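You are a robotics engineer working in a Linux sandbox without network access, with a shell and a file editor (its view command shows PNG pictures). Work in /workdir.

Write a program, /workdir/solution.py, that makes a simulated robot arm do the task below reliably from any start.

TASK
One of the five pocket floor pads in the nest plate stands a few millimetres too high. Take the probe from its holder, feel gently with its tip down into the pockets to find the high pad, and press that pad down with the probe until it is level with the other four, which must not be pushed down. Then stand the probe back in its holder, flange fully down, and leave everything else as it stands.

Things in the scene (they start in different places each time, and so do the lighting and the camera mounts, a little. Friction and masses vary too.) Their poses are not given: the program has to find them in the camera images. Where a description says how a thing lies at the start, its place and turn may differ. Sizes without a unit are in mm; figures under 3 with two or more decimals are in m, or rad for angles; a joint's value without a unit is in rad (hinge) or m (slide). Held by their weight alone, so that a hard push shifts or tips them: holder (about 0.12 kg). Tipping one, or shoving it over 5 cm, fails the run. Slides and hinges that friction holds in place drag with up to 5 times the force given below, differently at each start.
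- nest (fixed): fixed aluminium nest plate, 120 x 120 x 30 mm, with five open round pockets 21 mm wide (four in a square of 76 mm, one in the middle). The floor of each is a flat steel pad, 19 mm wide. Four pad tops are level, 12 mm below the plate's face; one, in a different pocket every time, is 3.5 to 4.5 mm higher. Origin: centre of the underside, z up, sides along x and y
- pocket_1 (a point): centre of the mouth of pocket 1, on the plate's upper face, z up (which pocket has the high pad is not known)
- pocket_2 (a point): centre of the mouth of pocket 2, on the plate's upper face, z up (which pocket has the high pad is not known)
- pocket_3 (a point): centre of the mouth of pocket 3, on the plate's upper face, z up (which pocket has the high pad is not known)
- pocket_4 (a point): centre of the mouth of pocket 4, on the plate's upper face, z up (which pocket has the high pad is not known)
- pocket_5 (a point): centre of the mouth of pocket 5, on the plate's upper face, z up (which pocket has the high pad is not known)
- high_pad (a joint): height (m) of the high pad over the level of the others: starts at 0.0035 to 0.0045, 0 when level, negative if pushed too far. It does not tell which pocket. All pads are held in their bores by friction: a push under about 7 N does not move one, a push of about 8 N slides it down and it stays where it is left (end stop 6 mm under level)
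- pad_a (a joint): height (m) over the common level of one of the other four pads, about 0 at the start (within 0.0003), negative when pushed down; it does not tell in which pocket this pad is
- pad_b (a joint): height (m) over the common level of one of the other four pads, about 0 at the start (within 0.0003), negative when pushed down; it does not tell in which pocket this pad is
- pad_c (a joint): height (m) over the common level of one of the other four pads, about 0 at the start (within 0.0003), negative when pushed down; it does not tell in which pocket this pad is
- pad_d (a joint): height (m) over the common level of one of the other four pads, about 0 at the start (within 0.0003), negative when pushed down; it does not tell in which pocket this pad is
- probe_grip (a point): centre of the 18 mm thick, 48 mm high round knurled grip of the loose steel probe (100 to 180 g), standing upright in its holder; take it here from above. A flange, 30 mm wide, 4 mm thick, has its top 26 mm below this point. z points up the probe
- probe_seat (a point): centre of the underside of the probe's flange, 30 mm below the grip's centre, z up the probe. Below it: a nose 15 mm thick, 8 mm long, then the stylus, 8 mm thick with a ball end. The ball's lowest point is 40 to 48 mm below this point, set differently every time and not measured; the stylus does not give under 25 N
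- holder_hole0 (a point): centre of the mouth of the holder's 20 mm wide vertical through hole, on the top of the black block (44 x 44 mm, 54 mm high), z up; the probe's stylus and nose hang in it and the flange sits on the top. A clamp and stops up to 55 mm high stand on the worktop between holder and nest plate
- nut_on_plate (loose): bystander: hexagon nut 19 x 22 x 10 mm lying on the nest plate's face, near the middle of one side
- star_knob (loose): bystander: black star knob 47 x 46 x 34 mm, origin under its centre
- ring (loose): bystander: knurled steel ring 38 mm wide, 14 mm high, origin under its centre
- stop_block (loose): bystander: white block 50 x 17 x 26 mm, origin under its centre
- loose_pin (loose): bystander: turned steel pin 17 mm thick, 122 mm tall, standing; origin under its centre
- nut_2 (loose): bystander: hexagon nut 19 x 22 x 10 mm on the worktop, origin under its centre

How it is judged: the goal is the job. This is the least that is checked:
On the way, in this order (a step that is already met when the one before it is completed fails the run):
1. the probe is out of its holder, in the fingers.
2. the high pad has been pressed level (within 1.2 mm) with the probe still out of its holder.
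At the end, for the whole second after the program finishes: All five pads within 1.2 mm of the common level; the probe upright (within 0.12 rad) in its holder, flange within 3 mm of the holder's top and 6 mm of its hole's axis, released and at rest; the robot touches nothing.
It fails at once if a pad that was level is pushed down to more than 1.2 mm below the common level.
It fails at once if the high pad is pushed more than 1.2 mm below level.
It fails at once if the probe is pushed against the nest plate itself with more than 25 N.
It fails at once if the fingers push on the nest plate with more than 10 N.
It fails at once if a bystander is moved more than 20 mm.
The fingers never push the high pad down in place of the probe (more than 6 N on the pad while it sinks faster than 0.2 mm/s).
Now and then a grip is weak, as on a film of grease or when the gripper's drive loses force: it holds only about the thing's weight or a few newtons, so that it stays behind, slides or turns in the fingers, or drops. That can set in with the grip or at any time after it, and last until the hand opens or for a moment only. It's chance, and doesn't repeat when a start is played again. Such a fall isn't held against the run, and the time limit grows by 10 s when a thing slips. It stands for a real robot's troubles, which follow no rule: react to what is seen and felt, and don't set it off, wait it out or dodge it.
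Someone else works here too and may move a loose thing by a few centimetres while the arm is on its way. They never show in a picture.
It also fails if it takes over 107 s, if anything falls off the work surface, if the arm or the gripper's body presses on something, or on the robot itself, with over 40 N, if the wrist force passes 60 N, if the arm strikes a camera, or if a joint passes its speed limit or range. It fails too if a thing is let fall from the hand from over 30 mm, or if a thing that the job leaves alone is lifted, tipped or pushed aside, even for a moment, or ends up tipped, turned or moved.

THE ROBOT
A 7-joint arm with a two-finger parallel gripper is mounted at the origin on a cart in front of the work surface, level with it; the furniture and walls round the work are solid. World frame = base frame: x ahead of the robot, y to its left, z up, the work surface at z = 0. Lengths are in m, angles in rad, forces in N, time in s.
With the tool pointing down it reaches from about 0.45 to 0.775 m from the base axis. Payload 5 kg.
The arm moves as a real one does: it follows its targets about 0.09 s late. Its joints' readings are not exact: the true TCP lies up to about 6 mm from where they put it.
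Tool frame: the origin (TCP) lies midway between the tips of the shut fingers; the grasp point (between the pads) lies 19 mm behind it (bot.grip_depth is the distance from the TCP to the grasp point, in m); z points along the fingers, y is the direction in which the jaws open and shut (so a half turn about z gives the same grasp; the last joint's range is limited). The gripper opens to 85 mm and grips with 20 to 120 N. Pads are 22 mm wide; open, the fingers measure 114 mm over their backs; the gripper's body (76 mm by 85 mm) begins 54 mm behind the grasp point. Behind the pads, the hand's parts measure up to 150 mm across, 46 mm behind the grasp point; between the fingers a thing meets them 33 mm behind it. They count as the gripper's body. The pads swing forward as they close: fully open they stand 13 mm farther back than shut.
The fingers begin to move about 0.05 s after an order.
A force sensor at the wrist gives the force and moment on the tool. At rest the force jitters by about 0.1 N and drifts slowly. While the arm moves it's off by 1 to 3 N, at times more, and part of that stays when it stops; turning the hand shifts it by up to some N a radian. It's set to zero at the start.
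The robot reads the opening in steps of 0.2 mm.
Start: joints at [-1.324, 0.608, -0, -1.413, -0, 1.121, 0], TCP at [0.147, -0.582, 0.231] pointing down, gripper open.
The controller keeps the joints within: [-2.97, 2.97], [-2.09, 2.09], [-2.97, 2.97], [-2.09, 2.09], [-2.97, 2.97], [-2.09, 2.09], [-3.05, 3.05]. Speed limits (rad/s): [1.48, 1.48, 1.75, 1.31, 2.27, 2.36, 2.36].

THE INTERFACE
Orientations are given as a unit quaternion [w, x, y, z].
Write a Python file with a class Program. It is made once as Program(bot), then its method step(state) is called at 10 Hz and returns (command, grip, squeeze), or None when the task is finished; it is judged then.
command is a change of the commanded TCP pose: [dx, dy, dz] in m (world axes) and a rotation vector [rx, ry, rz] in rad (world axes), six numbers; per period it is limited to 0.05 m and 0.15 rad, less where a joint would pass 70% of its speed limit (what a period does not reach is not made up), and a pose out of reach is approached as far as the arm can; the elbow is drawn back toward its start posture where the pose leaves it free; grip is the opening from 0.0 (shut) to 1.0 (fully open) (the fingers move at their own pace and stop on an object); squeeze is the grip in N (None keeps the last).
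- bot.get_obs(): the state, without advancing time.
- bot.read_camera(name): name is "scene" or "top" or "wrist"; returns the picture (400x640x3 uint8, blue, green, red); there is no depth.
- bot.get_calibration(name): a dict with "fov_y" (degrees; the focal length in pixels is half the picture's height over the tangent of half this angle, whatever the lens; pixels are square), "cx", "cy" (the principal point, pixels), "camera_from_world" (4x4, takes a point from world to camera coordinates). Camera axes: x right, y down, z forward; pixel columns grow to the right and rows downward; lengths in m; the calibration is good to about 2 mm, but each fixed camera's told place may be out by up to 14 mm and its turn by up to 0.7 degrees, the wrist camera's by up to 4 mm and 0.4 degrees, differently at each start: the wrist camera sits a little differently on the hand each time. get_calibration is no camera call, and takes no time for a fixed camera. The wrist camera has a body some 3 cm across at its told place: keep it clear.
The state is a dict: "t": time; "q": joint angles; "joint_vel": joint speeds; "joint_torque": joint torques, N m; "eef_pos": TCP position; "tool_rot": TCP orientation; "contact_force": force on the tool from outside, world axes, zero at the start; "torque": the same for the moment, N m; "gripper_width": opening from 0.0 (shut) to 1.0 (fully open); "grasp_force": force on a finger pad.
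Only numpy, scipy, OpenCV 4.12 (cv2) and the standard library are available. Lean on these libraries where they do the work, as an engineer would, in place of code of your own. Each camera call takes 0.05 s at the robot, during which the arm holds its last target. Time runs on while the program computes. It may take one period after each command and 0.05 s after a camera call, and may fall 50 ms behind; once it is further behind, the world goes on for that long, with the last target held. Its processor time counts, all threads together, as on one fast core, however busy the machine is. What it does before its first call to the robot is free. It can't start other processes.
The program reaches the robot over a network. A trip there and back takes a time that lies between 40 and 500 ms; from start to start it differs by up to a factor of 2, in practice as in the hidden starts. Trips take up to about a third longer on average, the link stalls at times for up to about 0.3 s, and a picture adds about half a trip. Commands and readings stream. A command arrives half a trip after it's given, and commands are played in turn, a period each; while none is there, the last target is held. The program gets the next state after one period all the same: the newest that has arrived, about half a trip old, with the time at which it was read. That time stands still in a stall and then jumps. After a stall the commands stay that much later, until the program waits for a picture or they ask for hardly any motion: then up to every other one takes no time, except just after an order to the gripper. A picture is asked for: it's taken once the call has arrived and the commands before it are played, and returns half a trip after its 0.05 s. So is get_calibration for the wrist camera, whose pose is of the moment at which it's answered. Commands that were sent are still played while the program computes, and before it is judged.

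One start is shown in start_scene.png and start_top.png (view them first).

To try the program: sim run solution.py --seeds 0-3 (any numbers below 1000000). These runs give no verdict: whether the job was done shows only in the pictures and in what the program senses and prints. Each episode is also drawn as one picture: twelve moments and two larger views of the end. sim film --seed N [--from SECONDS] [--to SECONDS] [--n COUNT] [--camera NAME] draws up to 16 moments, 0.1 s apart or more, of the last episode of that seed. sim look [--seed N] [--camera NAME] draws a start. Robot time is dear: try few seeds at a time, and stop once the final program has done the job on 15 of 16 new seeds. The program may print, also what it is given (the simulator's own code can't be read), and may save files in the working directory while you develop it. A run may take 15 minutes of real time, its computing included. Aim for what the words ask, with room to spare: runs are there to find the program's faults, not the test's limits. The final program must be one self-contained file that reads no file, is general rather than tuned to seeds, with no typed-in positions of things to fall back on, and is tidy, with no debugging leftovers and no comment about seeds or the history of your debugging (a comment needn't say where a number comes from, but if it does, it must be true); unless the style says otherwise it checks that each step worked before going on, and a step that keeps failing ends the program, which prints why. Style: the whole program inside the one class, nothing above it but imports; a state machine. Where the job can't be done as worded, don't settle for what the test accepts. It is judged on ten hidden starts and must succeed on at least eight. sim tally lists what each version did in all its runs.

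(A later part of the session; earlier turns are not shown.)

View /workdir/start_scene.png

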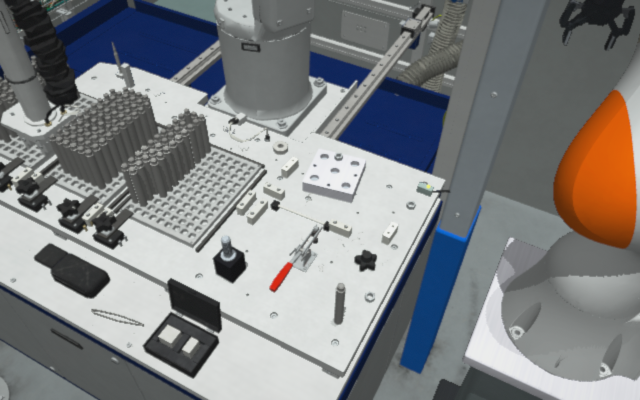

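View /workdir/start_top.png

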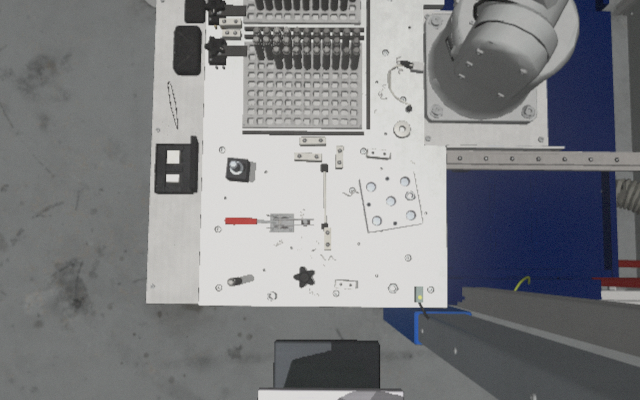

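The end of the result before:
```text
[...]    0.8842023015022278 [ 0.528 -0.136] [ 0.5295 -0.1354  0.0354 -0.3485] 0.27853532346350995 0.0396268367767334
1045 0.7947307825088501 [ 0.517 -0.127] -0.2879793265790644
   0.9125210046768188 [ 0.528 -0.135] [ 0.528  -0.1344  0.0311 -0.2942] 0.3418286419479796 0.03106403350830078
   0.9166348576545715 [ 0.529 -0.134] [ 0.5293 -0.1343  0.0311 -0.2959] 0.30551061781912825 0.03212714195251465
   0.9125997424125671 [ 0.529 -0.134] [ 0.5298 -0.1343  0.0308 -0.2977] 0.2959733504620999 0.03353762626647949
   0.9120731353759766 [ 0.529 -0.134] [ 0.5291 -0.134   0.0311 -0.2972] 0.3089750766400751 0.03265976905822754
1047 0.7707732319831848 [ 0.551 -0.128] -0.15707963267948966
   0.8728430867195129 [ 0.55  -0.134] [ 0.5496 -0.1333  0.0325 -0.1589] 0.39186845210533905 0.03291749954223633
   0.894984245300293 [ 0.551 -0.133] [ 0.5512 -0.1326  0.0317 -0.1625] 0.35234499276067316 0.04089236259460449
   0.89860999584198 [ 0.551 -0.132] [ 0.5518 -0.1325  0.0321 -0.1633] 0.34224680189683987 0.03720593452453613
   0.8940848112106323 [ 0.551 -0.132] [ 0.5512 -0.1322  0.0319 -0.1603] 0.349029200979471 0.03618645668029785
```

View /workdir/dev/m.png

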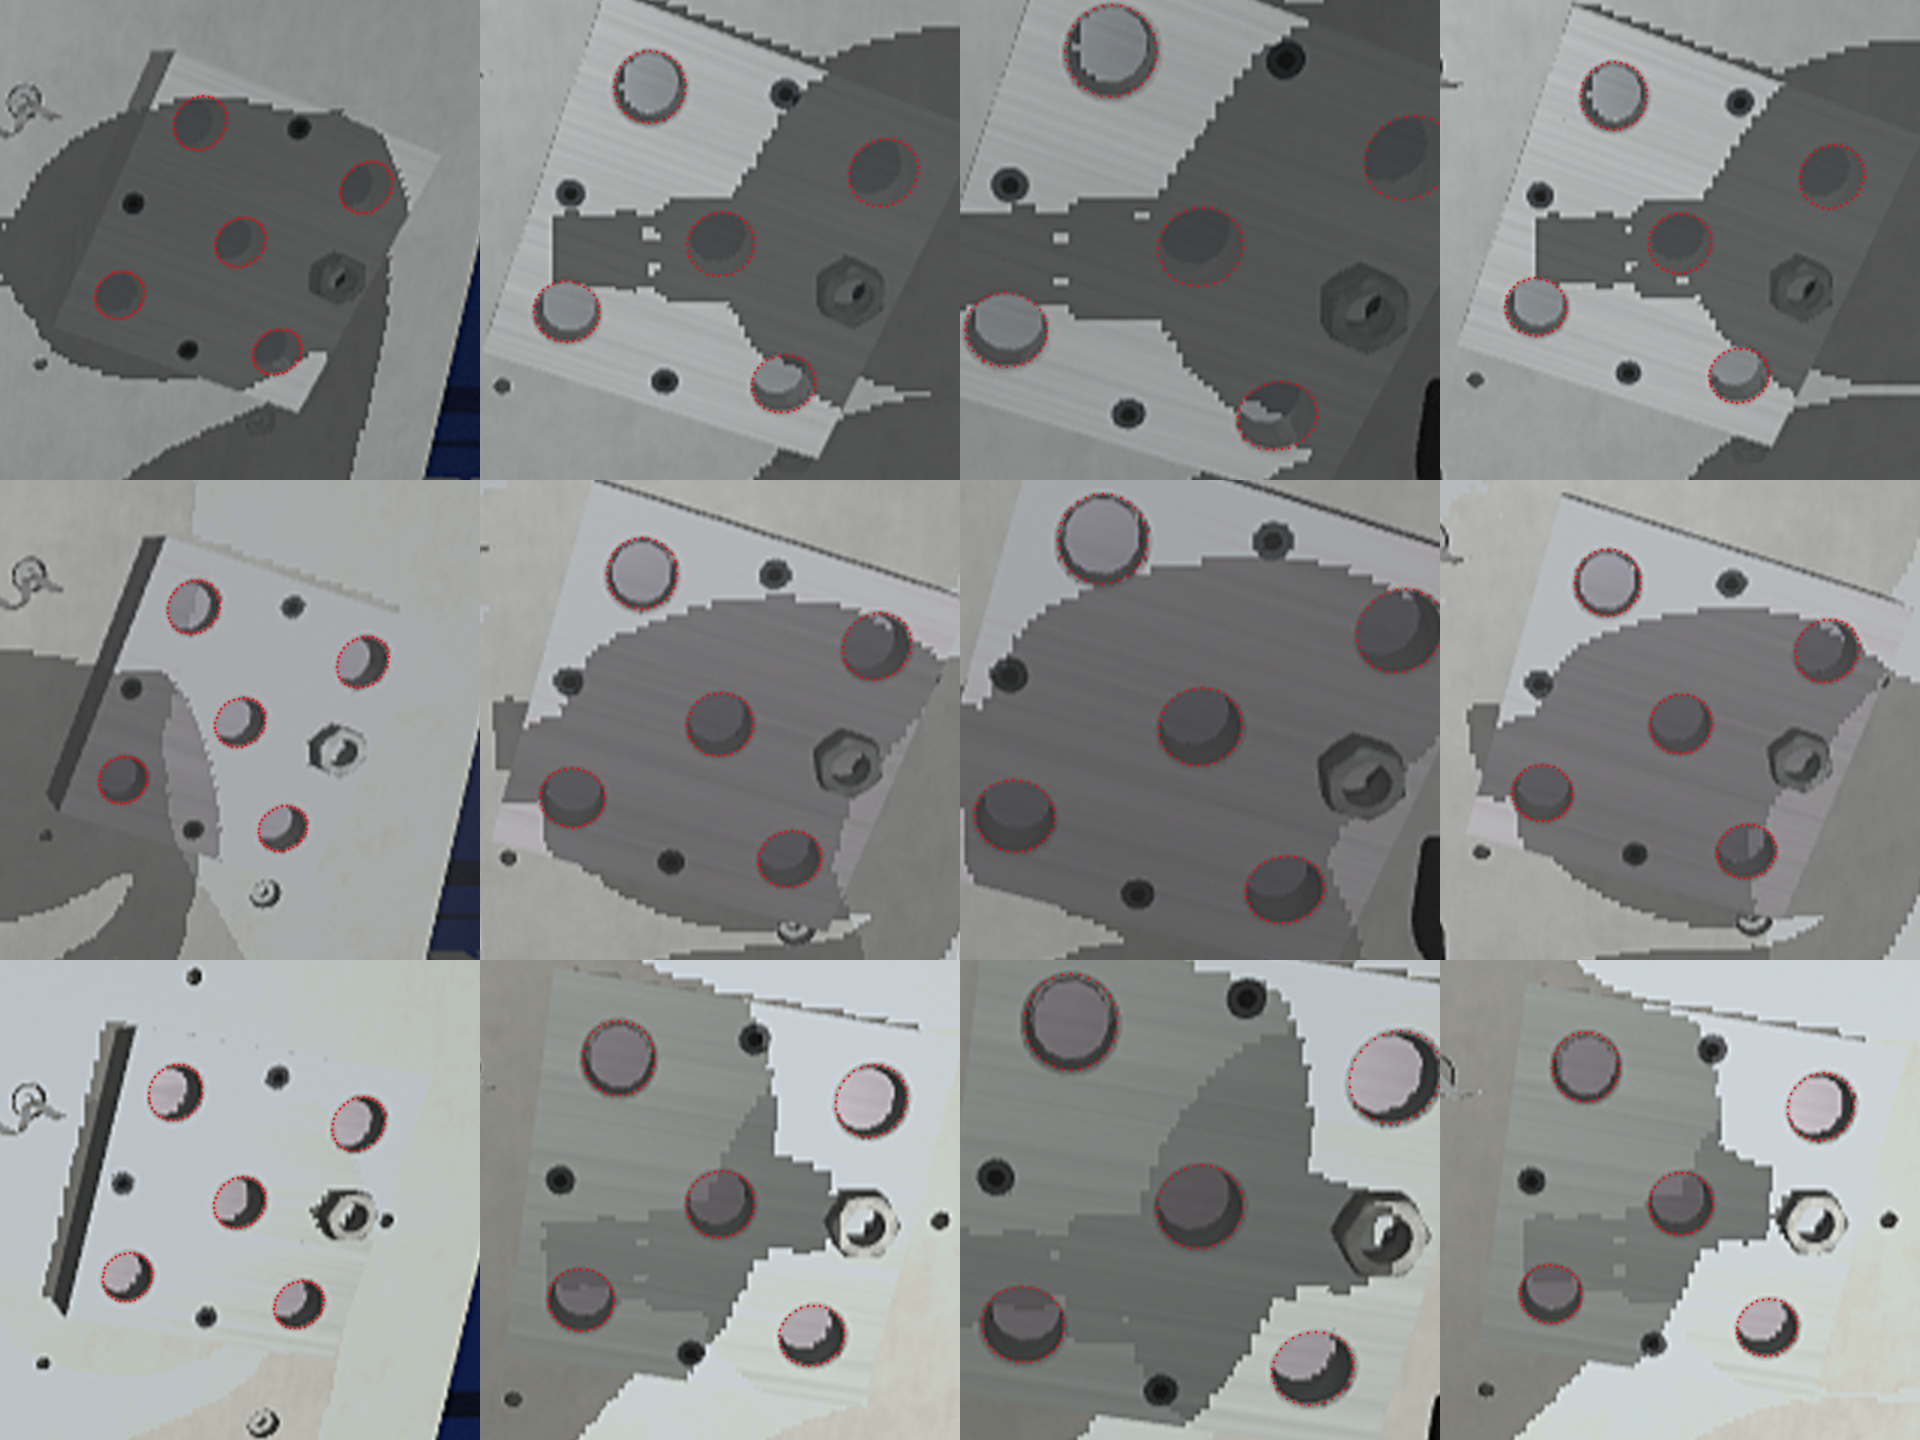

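```bash
cd /workdir; (cat dev/vis.py; sed 's/class Program:/class Program(Vis):/' dev/base.py; cat <<'E'
    tag='e2'
    def view(s,c='wrist'):
        s.pic(c);return s.mk(*s.pics[-1][1:3])
    def creep(s,v,fmax,dist,lead=0.001):
        F=[]
        for i in range(4): F.append(s.st['contact_force']);yield
        f0=np.mean(F,0);z0=s.p[2]
        while s.p[2]>z0-dist:
            f=s.st['contact_force']-f0
            if f[2]>0.5: print('  t %.2f cmd %.2f z %.2f'%(s.st['t'],s.p[2]*1e3,s.st['eef_pos'][2]*1e3),f.round(1))
            if f[2]>fmax: break
            s.p=s.p.copy();s.p[2]=max(s.p[2]-v/10,s.st['eef_pos'][2]-lead) if f[2]<0.5 else s.p[2]-0.00005;yield
        for i in range(8):
            print('  h %.2f cmd %.2f z %.2f'%(s.st['t'],s.p[2]*1e3,s.st['eef_pos'][2]*1e3),(s.st['contact_force']-f0).round(1));yield
    def run(s):
        v=s.view('top');_,nest,yaw=s.search_nest(v,(.36,-.34),(.46,.68));_,h,_=s.search_holder(v,(.4,-.34),(.4,.68))
        yield from s.enter()
        for k in range(2):
            yield from s.lin((h[0]-.0826,h[1]-.0178,.14),1.5 if k==0 else .5); yield from s.wait(2); v=s.view()
            ring=s.rings(s.plan(v,h-.05,(.1,.1),.058),15);_,q,_,at=cv2.minMaxLoc(ring);h=h-.05+np.array(at)/1000
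            x,q2=s.fit(v,lambda x:s.circle(x,.015),[*h,.058],[.001,.001,.003]);print(q,h,x,q2);h=x[:2]
        yield from s.lin((*h,.14),1.2); yield from s.wait(2); s.pic()
        s.grip=.034/.085
        yield from s.lin((*h,.075),1.5);yield from s.wait(2); s.pic()
        s.grip=.024/.085
        yield from s.lin((*h,.066),.6);yield from s.wait(3); s.pic()
        yield from s.creep(.003,4,.018)
        s.pic();print(s.st['gripper_width']*85)
        yield from s.lin(s.p+[0,0,.001],.3)
        s.grip=0;s.sq=100
        for i in range(10):
            print(round(s.st['gripper_width']*85,1),s.st['grasp_force'],s.st['contact_force'].round(1));yield
        s.pic()
        yield from s.lin((*h,.135),1.5);yield from s.wait(3); s.pic()
        yield from s.lin((h[0]-.0826,h[1]-.0178,.135),1.2);yield from s.wait(3); s.pic()
        yield from s.lin((nest[0]-.055,nest[1]-.0178,.135),2.5);yield from s.wait(3); v=s.view()
        _,c,y=s.search_nest(v,nest-.1,(.2,.2));x,q=s.fit(v,s.nest_model,[*c,.03,y],[.001,.001,.002,.02]);print(x,q)
        P=s.pockets(x[:2],x[3]);m=(P[0]+P[1])/2
        yield from s.lin((*m,.09),1.5);yield from s.wait(3); s.pic()
        yield from s.creep(.003,14,.03)
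        s.pic()
        yield from s.lin((*m,.12),1.)
E
) > dev/e2.py; sim run dev/e2.py --seeds 0-1
```

```text
seed 0: ran (37.73 s, 0.06 s of it while the program computed)
  peaks (forces smoothed over 0.04 s; joint_speed as a share of its limit): {'wrist_N': 14.85, 'joint_speed': 0.54}
  printed:
    top 0.17 [-0.  0. -0.] [-1.32  0.61 -0.   -1.41 -0.    1.12  0.  ] [0.04 0.13 0.05]
    wrist 9.59 [-0.01  0.03  0.  ] [ 0.07  0.63  0.26 -1.67 -0.2   0.86  0.42] [-1.05 -0.53  0.21]
    0.9269541501998901 [0.595 0.157] [0.59484235 0.15617818 0.05891939] 0.5401907601959928
    wrist 10.66 [-0.    0.03  0.  ] [ 0.11  0.6   0.21 -1.72 -0.16  0.84  0.39] [-0.54 -0.79 -0.02]
    0.9106690287590027 [0.59484235 0.15617818] [0.59508607 0.15630265 0.05858053] 0.5602036881190361
    wrist 12.43 [-0.01  0.04  0.  ] [ 0.18  0.75  0.12 -1.43 -0.1   0.97  0.32] [-1.05 -0.22 -0.59]
    wrist 14.49 [-0.    0.02 -0.  ] [ 0.22  0.85  0.06 -1.44 -0.06  0.85  0.3 ] [-1.12 -0.19 -0.08]
    wrist 15.75 [ 0. -0. -0.] [ 0.23  0.86  0.04 -1.44 -0.04  0.84  0.28] [-1.01 -0.74 -0.16]
      t 17.75 cmd 61.20 z 61.81 [-0.5  0.   1.5]
      t 17.85 cmd 61.15 z 61.67 [-2.4 -0.2  7.8]
      h 17.85 cmd 61.15 z 61.67 [-2.4 -0.2  7.8]
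      h 17.95 cmd 61.15 z 61.58 [-3.7 -0.6 13. ]
      h 18.05 cmd 61.15 z 61.56 [-3.9 -0.8 14. ]
      h 18.15 cmd 61.15 z 61.56 [-3.8 -0.9 14.1]
      h 18.25 cmd 61.15 z 61.56 [-4.1 -0.8 14.2]
      h 18.35 cmd 61.15 z 61.56 [-4.  -0.8 13.8]
      h 18.45 cmd 61.15 z 61.56 [-4.1 -0.9 13.9]
      h 18.55 cmd 61.15 z 61.56 [-3.9 -0.7 14. ]
    wrist 19.01 [0.1  0.04 0.41] [ 0.25  0.87  0.01 -1.44 -0.01  0.83  0.27] [-5.25 -1.41 13.74]
    24.07669789227166
    24.1 3.2238296972354874 [-3.  -0.9  6.1]
    24.1 0.0 [-1.4 -0.5 -0.3]
    21.6 0.0 [-1.1 -0.6 -0.3]
    15.7 97.3249876499176 [-2.2 -0.3  6.3]
    15.7 97.3265540599823 [-2.4 -0.3  6.8]
    15.7 97.32651472091675 [-1.9 -0.3  6.4]
    15.7 97.32733011245728 [-2.3 -0.4  6.4]
    15.7 97.32653617858887 [-2.5 -0.3  6.3]
    15.7 97.32627153396606 [-2.  -0.5  6.5]
    15.7 97.32605338096619 [-2.2 -0.2  6.3]
    wrist 20.67 [0.11 0.03 0.21] [ 0.25  0.87  0.01 -1.44 -0.01  0.83  0.26] [-2.07 -0.45  6.5 ]
    wrist 22.83 [-0.04 -0.01 -0.05] [ 0.25  0.76  0.   -1.43 -0.    0.96  0.26] [-0.82 -0.01 -1.15]
    wrist 24.7 [-0.04 -0.01 -0.04] [ 0.26  0.6   0.   -1.72 -0.    0.82  0.27] [-0.85 -0.49 -1.56]
    wrist 28.03 [-0.05 -0.   -0.04] [-0.29  0.56 -0.02 -1.79  0.02  0.79 -0.32] [-1.27  0.04 -0.84]
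    [ 0.52952768 -0.1358959   0.03395391 -0.34433017] 0.3325104314811336
    wrist 30.34 [-0.04  0.01 -0.04] [-0.21  0.74 -0.01 -1.61  0.01  0.79 -0.23] [-0.96 -0.07 -1.23]
      t 32.64 cmd 84.30 z 84.86 [-0.2 -0.6  0.6]
      t 33.34 cmd 82.45 z 83.02 [ 0.  -0.2  1.9]
      t 33.44 cmd 82.40 z 82.82 [-0.4  0.1  5.9]
      t 33.54 cmd 82.35 z 82.67 [-1.3  0.3  9. ]
      t 33.64 cmd 82.30 z 82.63 [-1.1  0.3  9.9]
      t 33.74 cmd 82.25 z 82.60 [-1.6  0.2 10.4]
      t 33.84 cmd 82.20 z 82.58 [-1.3  0.2 11.4]
      t 33.94 cmd 82.15 z 82.55 [-1.7  0.4 12.2]
      t 34.04 cmd 82.10 z 82.53 [-1.5  0.3 13.3]
      t 34.14 cmd 82.05 z 82.50 [-1.8  0.1 14.2]
      h 34.14 cmd 82.05 z 82.50 [-1.8  0.1 14.2]
      h 34.24 cmd 82.05 z 82.47 [-1.8  0.4 15.1]
      h 34.34 cmd 82.05 z 82.45 [-1.7  0.6 15.7]
      h 34.44 cmd 82.05 z 82.45 [-1.9  0.3 15.5]
      h 34.54 cmd 82.05 z 82.45 [-2.   0.7 15.8]
      h 34.64 cmd 82.05 z 82.45 [-1.9  0.2 15.5]
      h 34.74 cmd 82.05 z 82.45 [-1.9  0.6 15.8]
      h 34.84 cmd 82.05 z 82.45 [-2.   0.4 15.4]
    wrist 35.31 [ 0.24 -0.04  0.4 ] [-0.22  0.75 -0.   -1.61  0.    0.78 -0.22] [-3.37  0.41 14.39]
    1196
seed 1: ran (37.01 s, 0.06 s of it while the program computed)
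  peaks (forces smoothed over 0.04 s; joint_speed as a share of its limit): {'wrist_N': 13.85, 'joint_speed': 0.59}
  printed:
    top 0.18 [ 0. -0.  0.] [-1.32  0.61  0.   -1.41  0.    1.12 -0.  ] [0.08 0.08 0.07]
    wrist 9.63 [-0.    0.02  0.  ] [ 0.07  0.6   0.27 -1.72 -0.21  0.84  0.43] [ 0.51  1.26 -0.14]
    0.8907649517059326 [0.599 0.141] [0.59906793 0.14139618 0.06018821] 0.3699423363066377
    wrist 10.72 [-0.    0.01  0.  ] [ 0.08  0.6   0.21 -1.71 -0.16  0.84  0.36] [0.17 0.9  0.06]
    0.9194574356079102 [0.59906793 0.14239618] [0.59888737 0.1421093  0.05659446] 0.41376375627492745
    wrist 12.5 [-0.    0.02  0.  ] [ 0.15  0.75  0.12 -1.43 -0.1   0.97  0.3 ] [0.34 0.95 0.06]
    wrist 14.58 [-0.    0.02  0.  ] [ 0.19  0.85  0.06 -1.44 -0.06  0.85  0.27] [0.08 1.08 0.07]
    wrist 15.87 [ 0. -0.  0.] [ 0.21  0.86  0.04 -1.44 -0.04  0.84  0.26] [ 0.39  0.6  -0.16]
      t 17.87 cmd 61.20 z 61.83 [0.2 0.4 0.6]
      t 17.97 cmd 61.15 z 61.67 [-1.7 -0.1  8. ]
      h 17.97 cmd 61.15 z 61.67 [-1.7 -0.1  8. ]
      h 18.07 cmd 61.15 z 61.57 [-3.4 -0.5 13.2]
      h 18.17 cmd 61.15 z 61.55 [-3.1 -0.8 13.7]
      h 18.27 cmd 61.15 z 61.55 [-3.1 -0.8 13.5]
      h 18.37 cmd 61.15 z 61.55 [-3.  -0.8 14. ]
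      h 18.47 cmd 61.15 z 61.55 [-3.2 -0.9 14. ]
      h 18.57 cmd 61.15 z 61.55 [-3.3 -0.6 14. ]
      h 18.67 cmd 61.15 z 61.55 [-3.2 -0.9 13.5]
    wrist 19.15 [ 0.15 -0.02  0.4 ] [ 0.22  0.87  0.01 -1.44 -0.01  0.83  0.24] [-2.75 -0.25 13.57]
    24.07669789227166
    24.1 3.4713592202751897 [-1.5  0.1  7.2]
    24.1 0.0 [0.3 0.9 0.1]
    22.6 0.0 [0.4 0.8 0.2]
    15.7 97.29400634765625 [-1.   0.5  6.3]
    15.7 97.2927725315094 [-0.9  0.5  6.4]
    15.7 97.29306936264038 [-1.   0.6  6.3]
    16.7 45.17891764640808 [0.1 0.8 2.5]
    16.7 44.2766135931015 [0.1 0.6 2.3]
    16.7 44.25625026226044 [0.4 0.6 2.5]
    16.7 44.25172805786133 [0.4 0.6 2.4]
    wrist 20.83 [ 0.1 -0.   0.1] [ 0.23  0.87  0.01 -1.44 -0.01  0.83  0.24] [0.29 0.16 2.41]
    wrist 23.02 [-0.05 -0.01 -0.06] [ 0.23  0.76  0.   -1.43 -0.    0.96  0.24] [ 0.05  0.98 -1.26]
    wrist 24.92 [-0.05 -0.01 -0.05] [ 0.23  0.6   0.   -1.72 -0.    0.82  0.24] [ 0.33  1.15 -1.62]
    wrist 28.1 [-0.05  0.01 -0.05] [-0.31  0.56 -0.02 -1.8   0.02  0.79 -0.35] [ 0.56  1.   -1.22]
    [ 0.53724413 -0.16324439  0.03292415  0.30933673] 0.32251733482076805
    wrist 30.28 [-0.05  0.01 -0.05] [-0.24  0.74 -0.01 -1.61  0.01  0.79 -0.25] [ 0.2   0.65 -1.75]
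      t 32.48 cmd 84.60 z 85.22 [-0.3  0.2  1.6]
      t 32.58 cmd 84.55 z 85.01 [-0.7  0.4  5.2]
      t 32.68 cmd 84.50 z 84.83 [-0.9  0.4  8.6]
      t 32.78 cmd 84.45 z 84.78 [-1.2  0.5  9.6]
      t 32.88 cmd 84.40 z 84.75 [-1.1  0.5 10.5]
      t 32.98 cmd 84.35 z 84.73 [-0.9  0.4 11.4]
      t 33.08 cmd 84.30 z 84.70 [-1.2  0.5 11.5]
      t 33.18 cmd 84.25 z 84.67 [-1.   0.4 12.6]
      t 33.28 cmd 84.20 z 84.64 [-1.1  0.5 13.1]
      t 33.38 cmd 84.15 z 84.61 [-1.4  0.6 14.1]
      h 33.38 cmd 84.15 z 84.61 [-1.4  0.6 14.1]
      h 33.48 cmd 84.15 z 84.59 [-1.4  0.4 14.7]
      h 33.58 cmd 84.15 z 84.57 [-1.4  0.7 15.4]
      h 33.68 cmd 84.15 z 84.56 [-1.3  0.3 15.5]
      h 33.78 cmd 84.15 z 84.56 [-1.3  0.5 15.3]
      h 33.88 cmd 84.15 z 84.56 [-1.8  0.4 15.1]
      h 33.98 cmd 84.15 z 84.56 [-1.6  0.8 15.4]
      h 34.08 cmd 84.15 z 84.56 [-1.6  0.6 15.2]
    wrist 34.58 [ 0.31 -0.05  0.41] [-0.25  0.75 -0.   -1.61  0.    0.78 -0.25] [-1.26  1.47 13.98]
    1197
seed 0 drawn, picture: /workdir/pics/film_11_0.png
seed 1 drawn, picture: /workdir/pics/film_11_1.png
2 run
```

```bash
cd /workdir; python3 dev/m.py dev/e2_1196.pk; cp dev/m.png dev/m0.png; cat > dev/z.py <<'E'
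import pickle,sys,cv2,numpy as np
rows=[]
for f in ('1196','1197'):
    log,pics=pickle.load(open('dev/e2_%s.pk'%f,'rb'))
    for idx in ((6,7,8,9),(10,11,12,5)):
        rows.append(np.hstack([cv2.resize(pics[i][1][180:400,260:460],None,fx=2.4,fy=2.4,interpolation=cv2.INTER_CUBIC) for i in idx]))
cv2.imwrite('dev/m.png',np.vstack(rows))
E
python3 dev/z.py
```

View /workdir/dev/m0.png

View /workdir/dev/m.png

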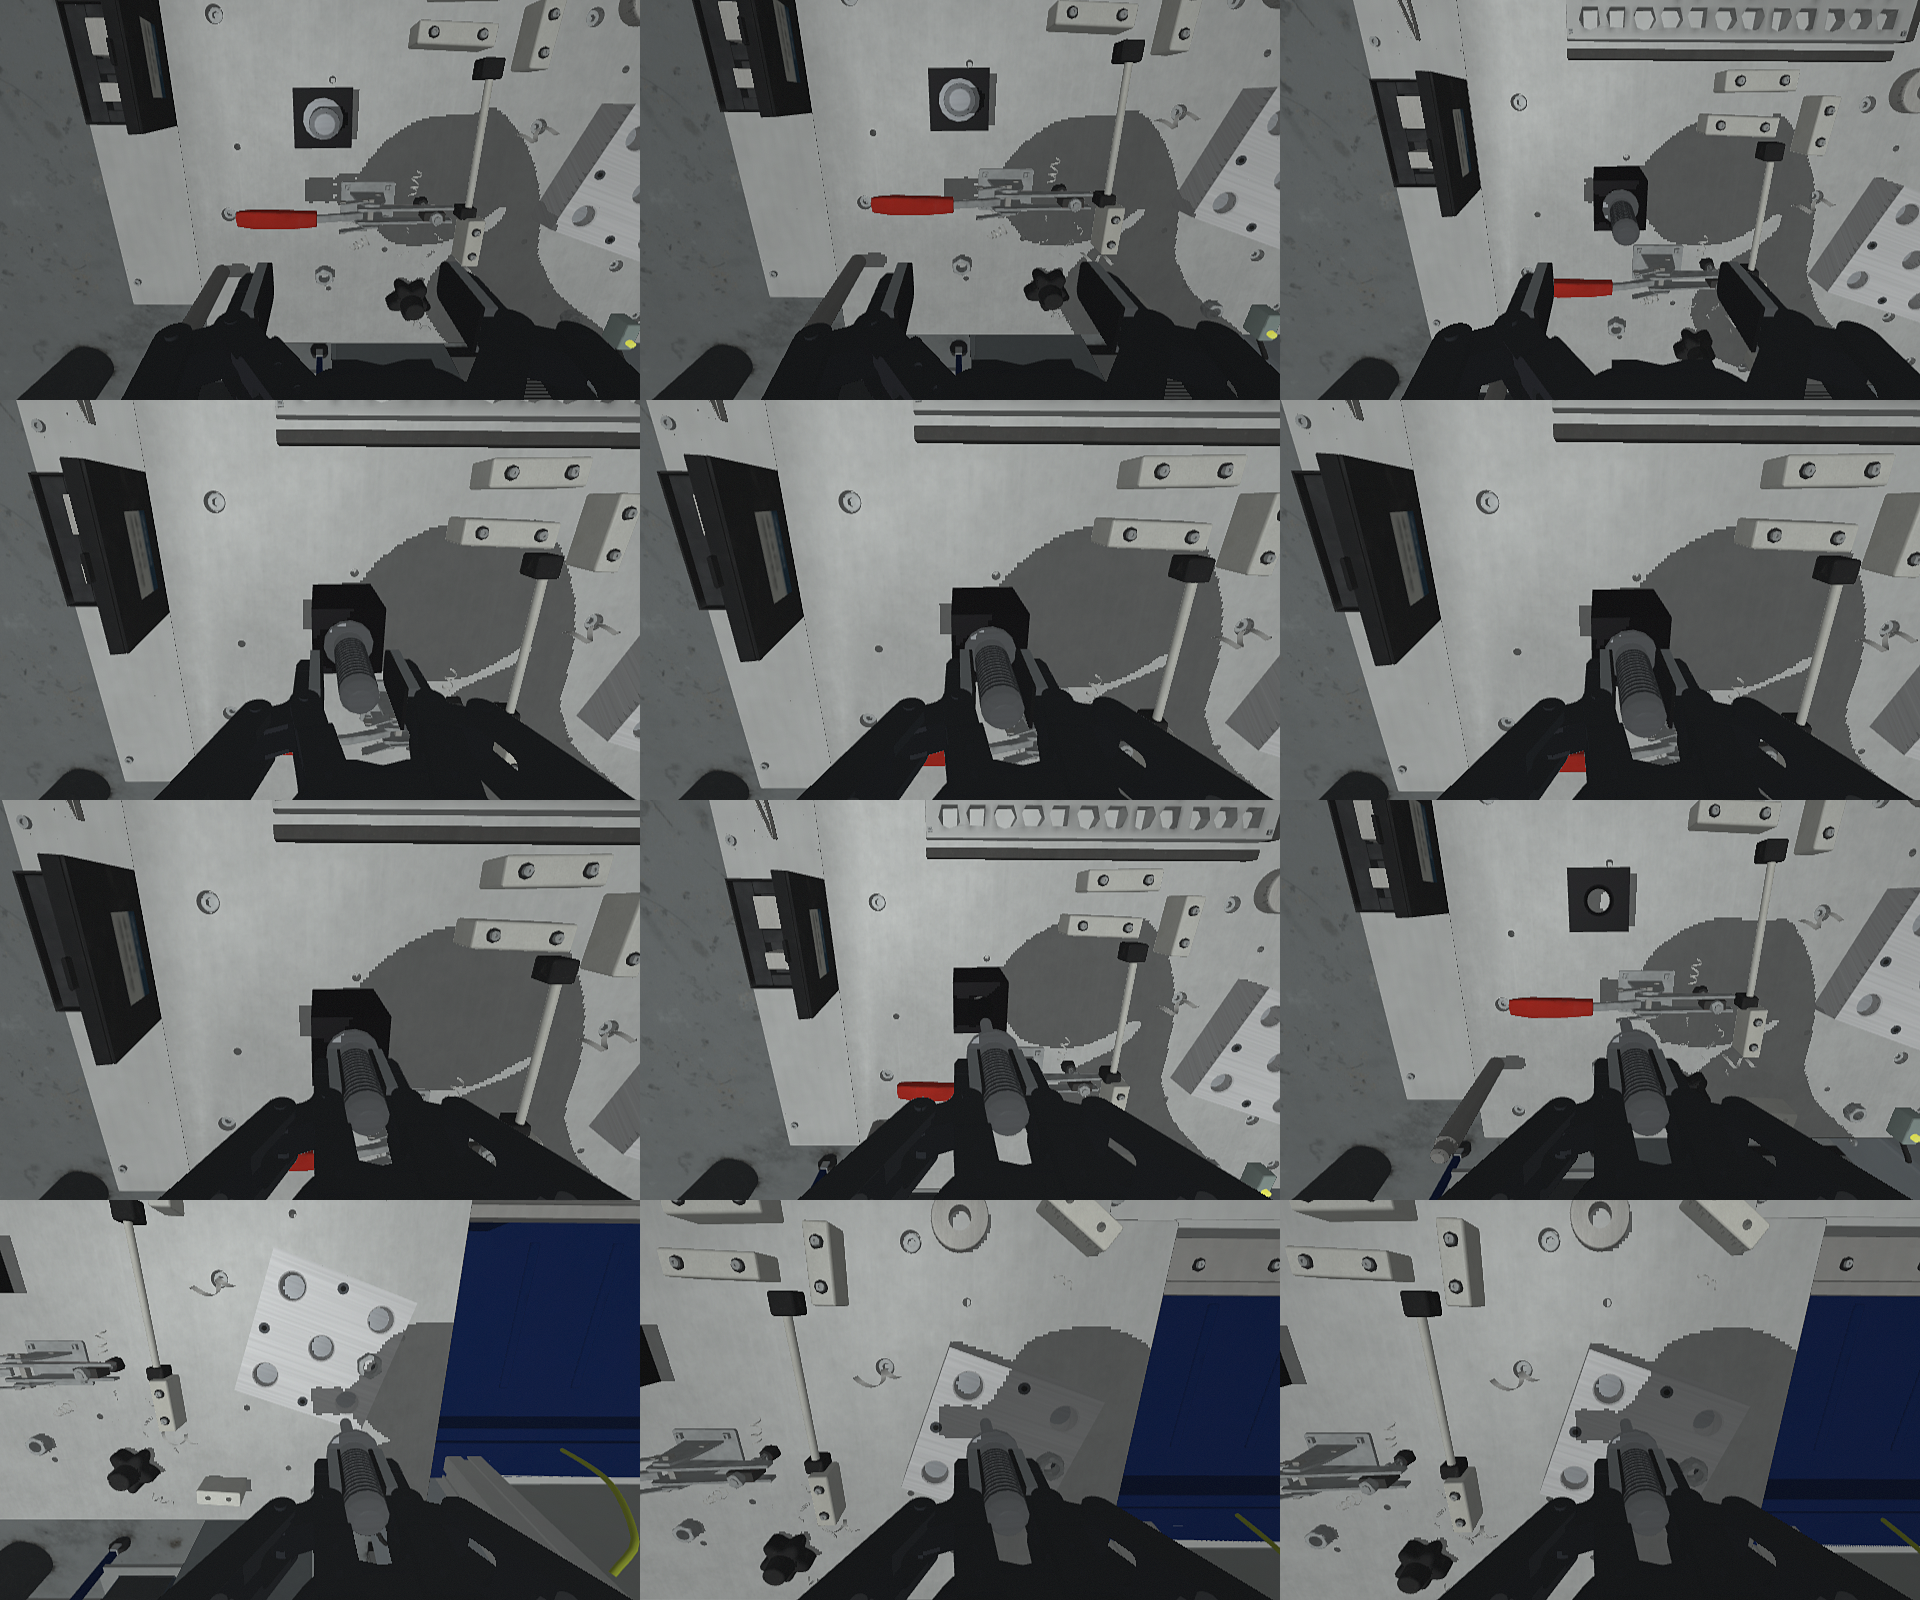

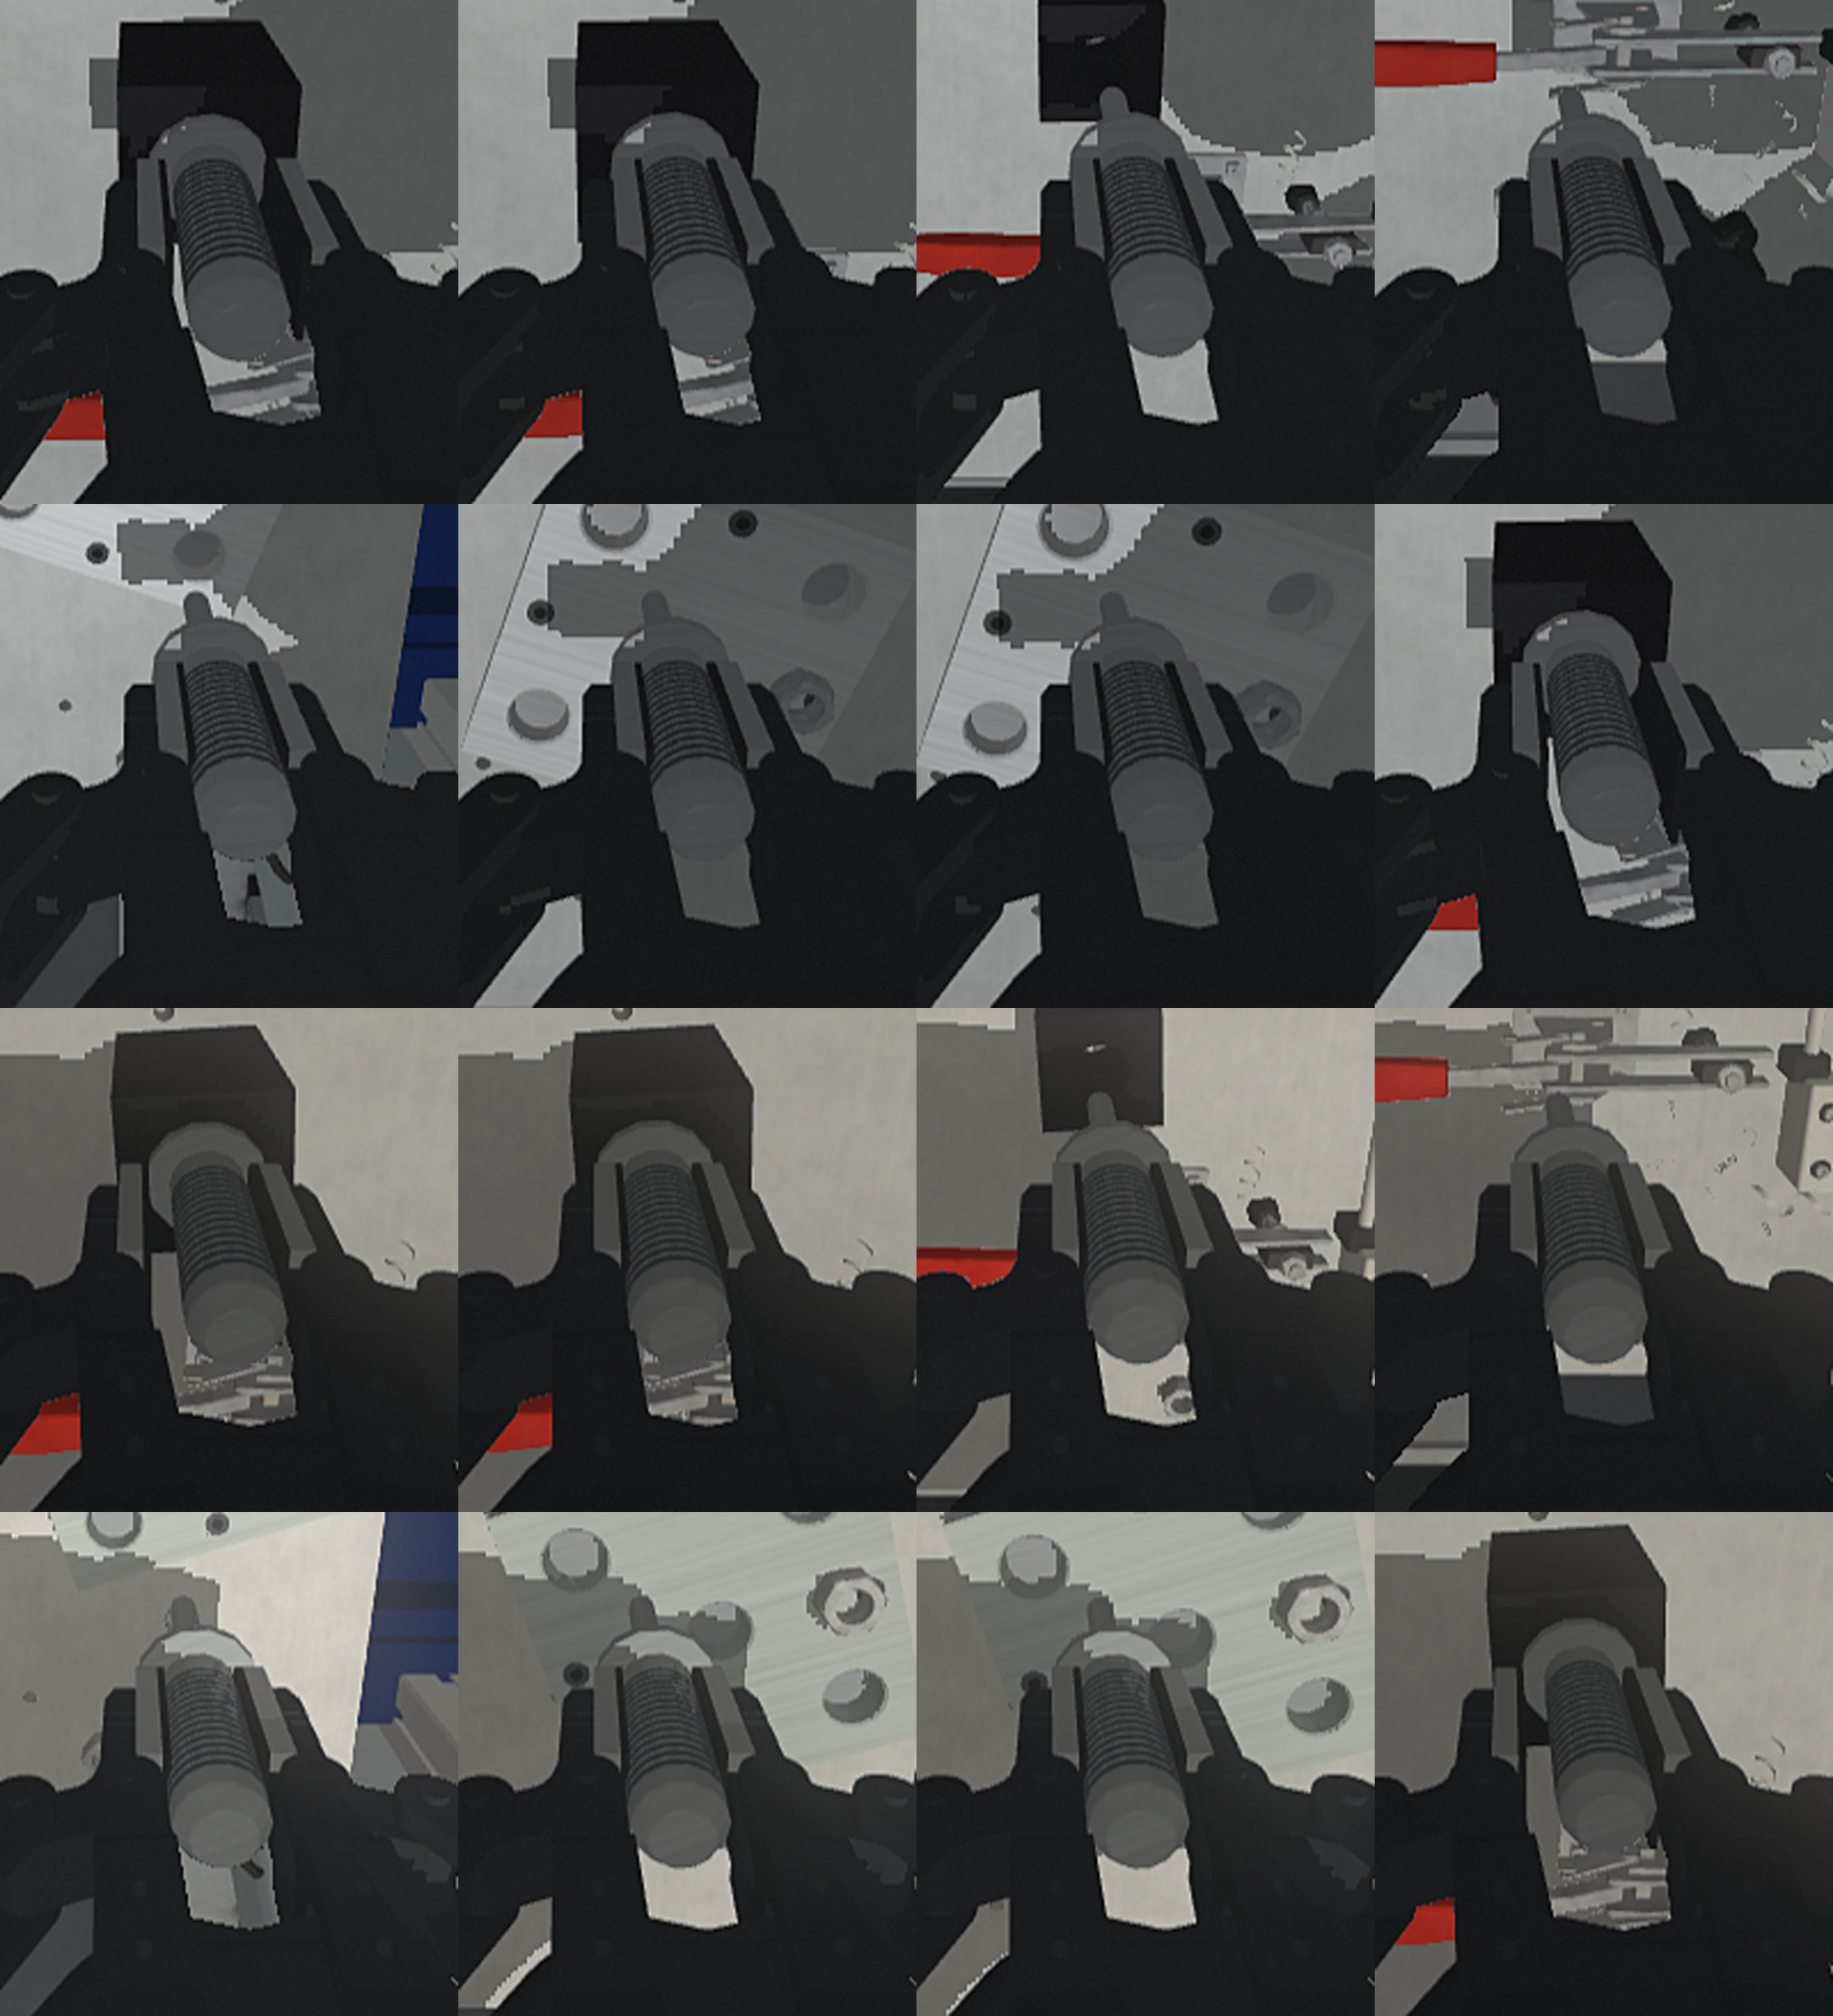

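```bash
cd /workdir; cat > dev/t2.py <<'E'
import sys;sys.path.insert(0,'dev')
from vis import *
import pickle,glob,time
from scipy.spatial.transform import Rotation as R
V=Vis();np.set_printoptions(precision=2,suppress=True)
log,pics=pickle.load(open('dev/e2_1197.pk','rb'))
for st,p in log[165::6]: print(round(st['t'],1),round(st['gripper_width']*85,1),round(st['grasp_force'],1),st['contact_force'],st['torque'])
def toolview(p):
    v=V.mk(p[1],p[2]);T=np.eye(4);T[:3,:3]=R.from_quat(p[3]['tool_rot'],scalar_first=True).as_matrix();T[:3,3]=p[3]['eef_pos'];v['P']=v['P']@T;return v
def pads(d):
    P=[];T=[]
    def seg(a,b,n=14):
        a=np.array(a);b=np.array(b);P.append(a+np.linspace(.08,.92,n)[:,None]*(b-a));T.append(np.tile((b-a)/np.linalg.norm(b-a),(n,1)))
    for y in (-.0425,.0425):
        seg((-.011,y,-.013),(.011,y,-.013));seg((.011,y,-.013),(.011,y,-.05));seg((-.011,y,-.013),(-.011,y,-.04))
        seg((.011,y,-.013),(.011,y+np.sign(y)*.007,-.013),6);seg((.011,y+np.sign(y)*.007,-.013),(.011,y+np.sign(y)*.007,-.05))
    return np.vstack(P)+d,np.vstack(T)
out=[]
for f in ('e1_1044','e1_1045','e1_1047','e2_1196','e2_1197'):
    log,pics=pickle.load(open('dev/%s.pk'%f,'rb'))
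    for p in pics[2:4]:
        v=toolview(p);x,q=V.fit(v,pads,[0,0,0],[.002,.002,.002],(4,2,.8));print(f,x*1e3,q)
    im=cv2.resize(np.uint8(255*(p[1]/255)**.5),None,fx=3,fy=3,interpolation=cv2.INTER_CUBIC)
    for u in V.project(v,pads(x)[0])*3+1: cv2.circle(im,tuple(np.rint(u).astype(int)),1,(0,0,255),-1)
    out.append(im[750:1100,650:1600])
out.append(out[0]*0)
cv2.imwrite('dev/m.png',np.vstack([np.hstack(out[i:i+2]) for i in (0,2,4)]))
E
python3 dev/t2.py
```

View /workdir/dev/m.png

```text
18.7 24.1 6.7 [-2.9  -0.01 13.47] [-0.34  0.66 -0.01]
19.6 22.6 0.0 [0.39 0.82 0.2 ] [ 0.02  0.01 -0.  ]
20.2 16.7 44.3 [0.41 0.61 2.53] [ 0.01 -0.02  0.  ]
21.2 16.7 44.1 [ 0.01  1.01 -2.23] [ 0.01 -0.02  0.01]
21.8 16.7 44.1 [ 0.4   1.03 -0.88] [0.02 0.01 0.04]
22.4 16.7 44.1 [ 0.3   0.76 -1.22] [0.01 0.   0.01]
23.4 16.7 44.1 [ 1.33  1.4  -1.6 ] [ 0.03 -0.06  0.02]
24.0 16.7 44.1 [ 0.27  1.39 -1.84] [0.02 0.03 0.02]
25.0 16.7 44.1 [ 0.46  0.9  -1.67] [0.02 0.01 0.01]
25.6 16.7 44.1 [ 0.52  1.57 -1.98] [0.05 0.01 0.  ]
26.2 16.7 44.1 [ 0.9   1.12 -1.72] [0.03 0.01 0.02]
26.8 16.7 44.1 [-0.27  0.06 -1.49] [-0.02  0.    0.03]
27.4 16.7 44.1 [ 0.4   0.41 -1.41] [-0.04  0.01  0.03]
28.4 16.7 44.1 [ 0.24  0.48 -1.45] [-0.    0.03  0.03]
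29.0 16.7 44.1 [ 0.75  1.31 -0.82] [ 0.02 -0.01  0.02]
29.6 16.7 44.1 [ 1.1   1.01 -1.68] [ 0.   -0.03  0.  ]
30.6 16.7 44.1 [ 0.26  0.95 -1.27] [0.01 0.   0.02]
31.2 16.7 44.1 [ 0.31  1.03 -1.68] [0.02 0.   0.01]
31.8 16.7 44.1 [ 0.08  1.12 -1.52] [-0.01 -0.   -0.  ]
32.4 16.7 44.1 [ 0.12  0.97 -1.57] [ 0.01 -0.01  0.  ]
33.0 16.7 48.4 [-0.71  1.21  9.8 ] [0.14 0.18 0.01]
33.6 16.9 44.4 [-1.22  1.5  13.82] [0.18 0.23 0.02]
34.2 16.9 44.3 [-0.91  1.44 13.88] [0.17 0.24 0.02]
35.2 16.9 37.9 [ 0.45  0.39 -1.74] [ 0.   -0.01  0.01]
e1_1044 [-3.59  1.34 -2.99] 0.34062096952737536
e1_1044 [-3.44  1.34 -2.79] 0.3583005190478598
e1_1045 [-1.31  0.07  1.  ] 0.3326865662615765
e1_1045 [-1.17  0.13  0.89] 0.3334904011162464
e1_1047 [ 0.72  0.97 -0.46] 0.392465866016802
e1_1047 [ 0.81  0.93 -1.06] 0.4115637061823188
e2_1196 [-3.44  1.39 -2.83] 0.359217509990694
e2_1196 [-3.71  1.3  -3.6 ] 0.352791579432724
e2_1197 [-3.26 -2.68 -3.25] 0.33284776320174697
e2_1197 [-3.25 -2.65 -3.88] 0.32585243526749885
```

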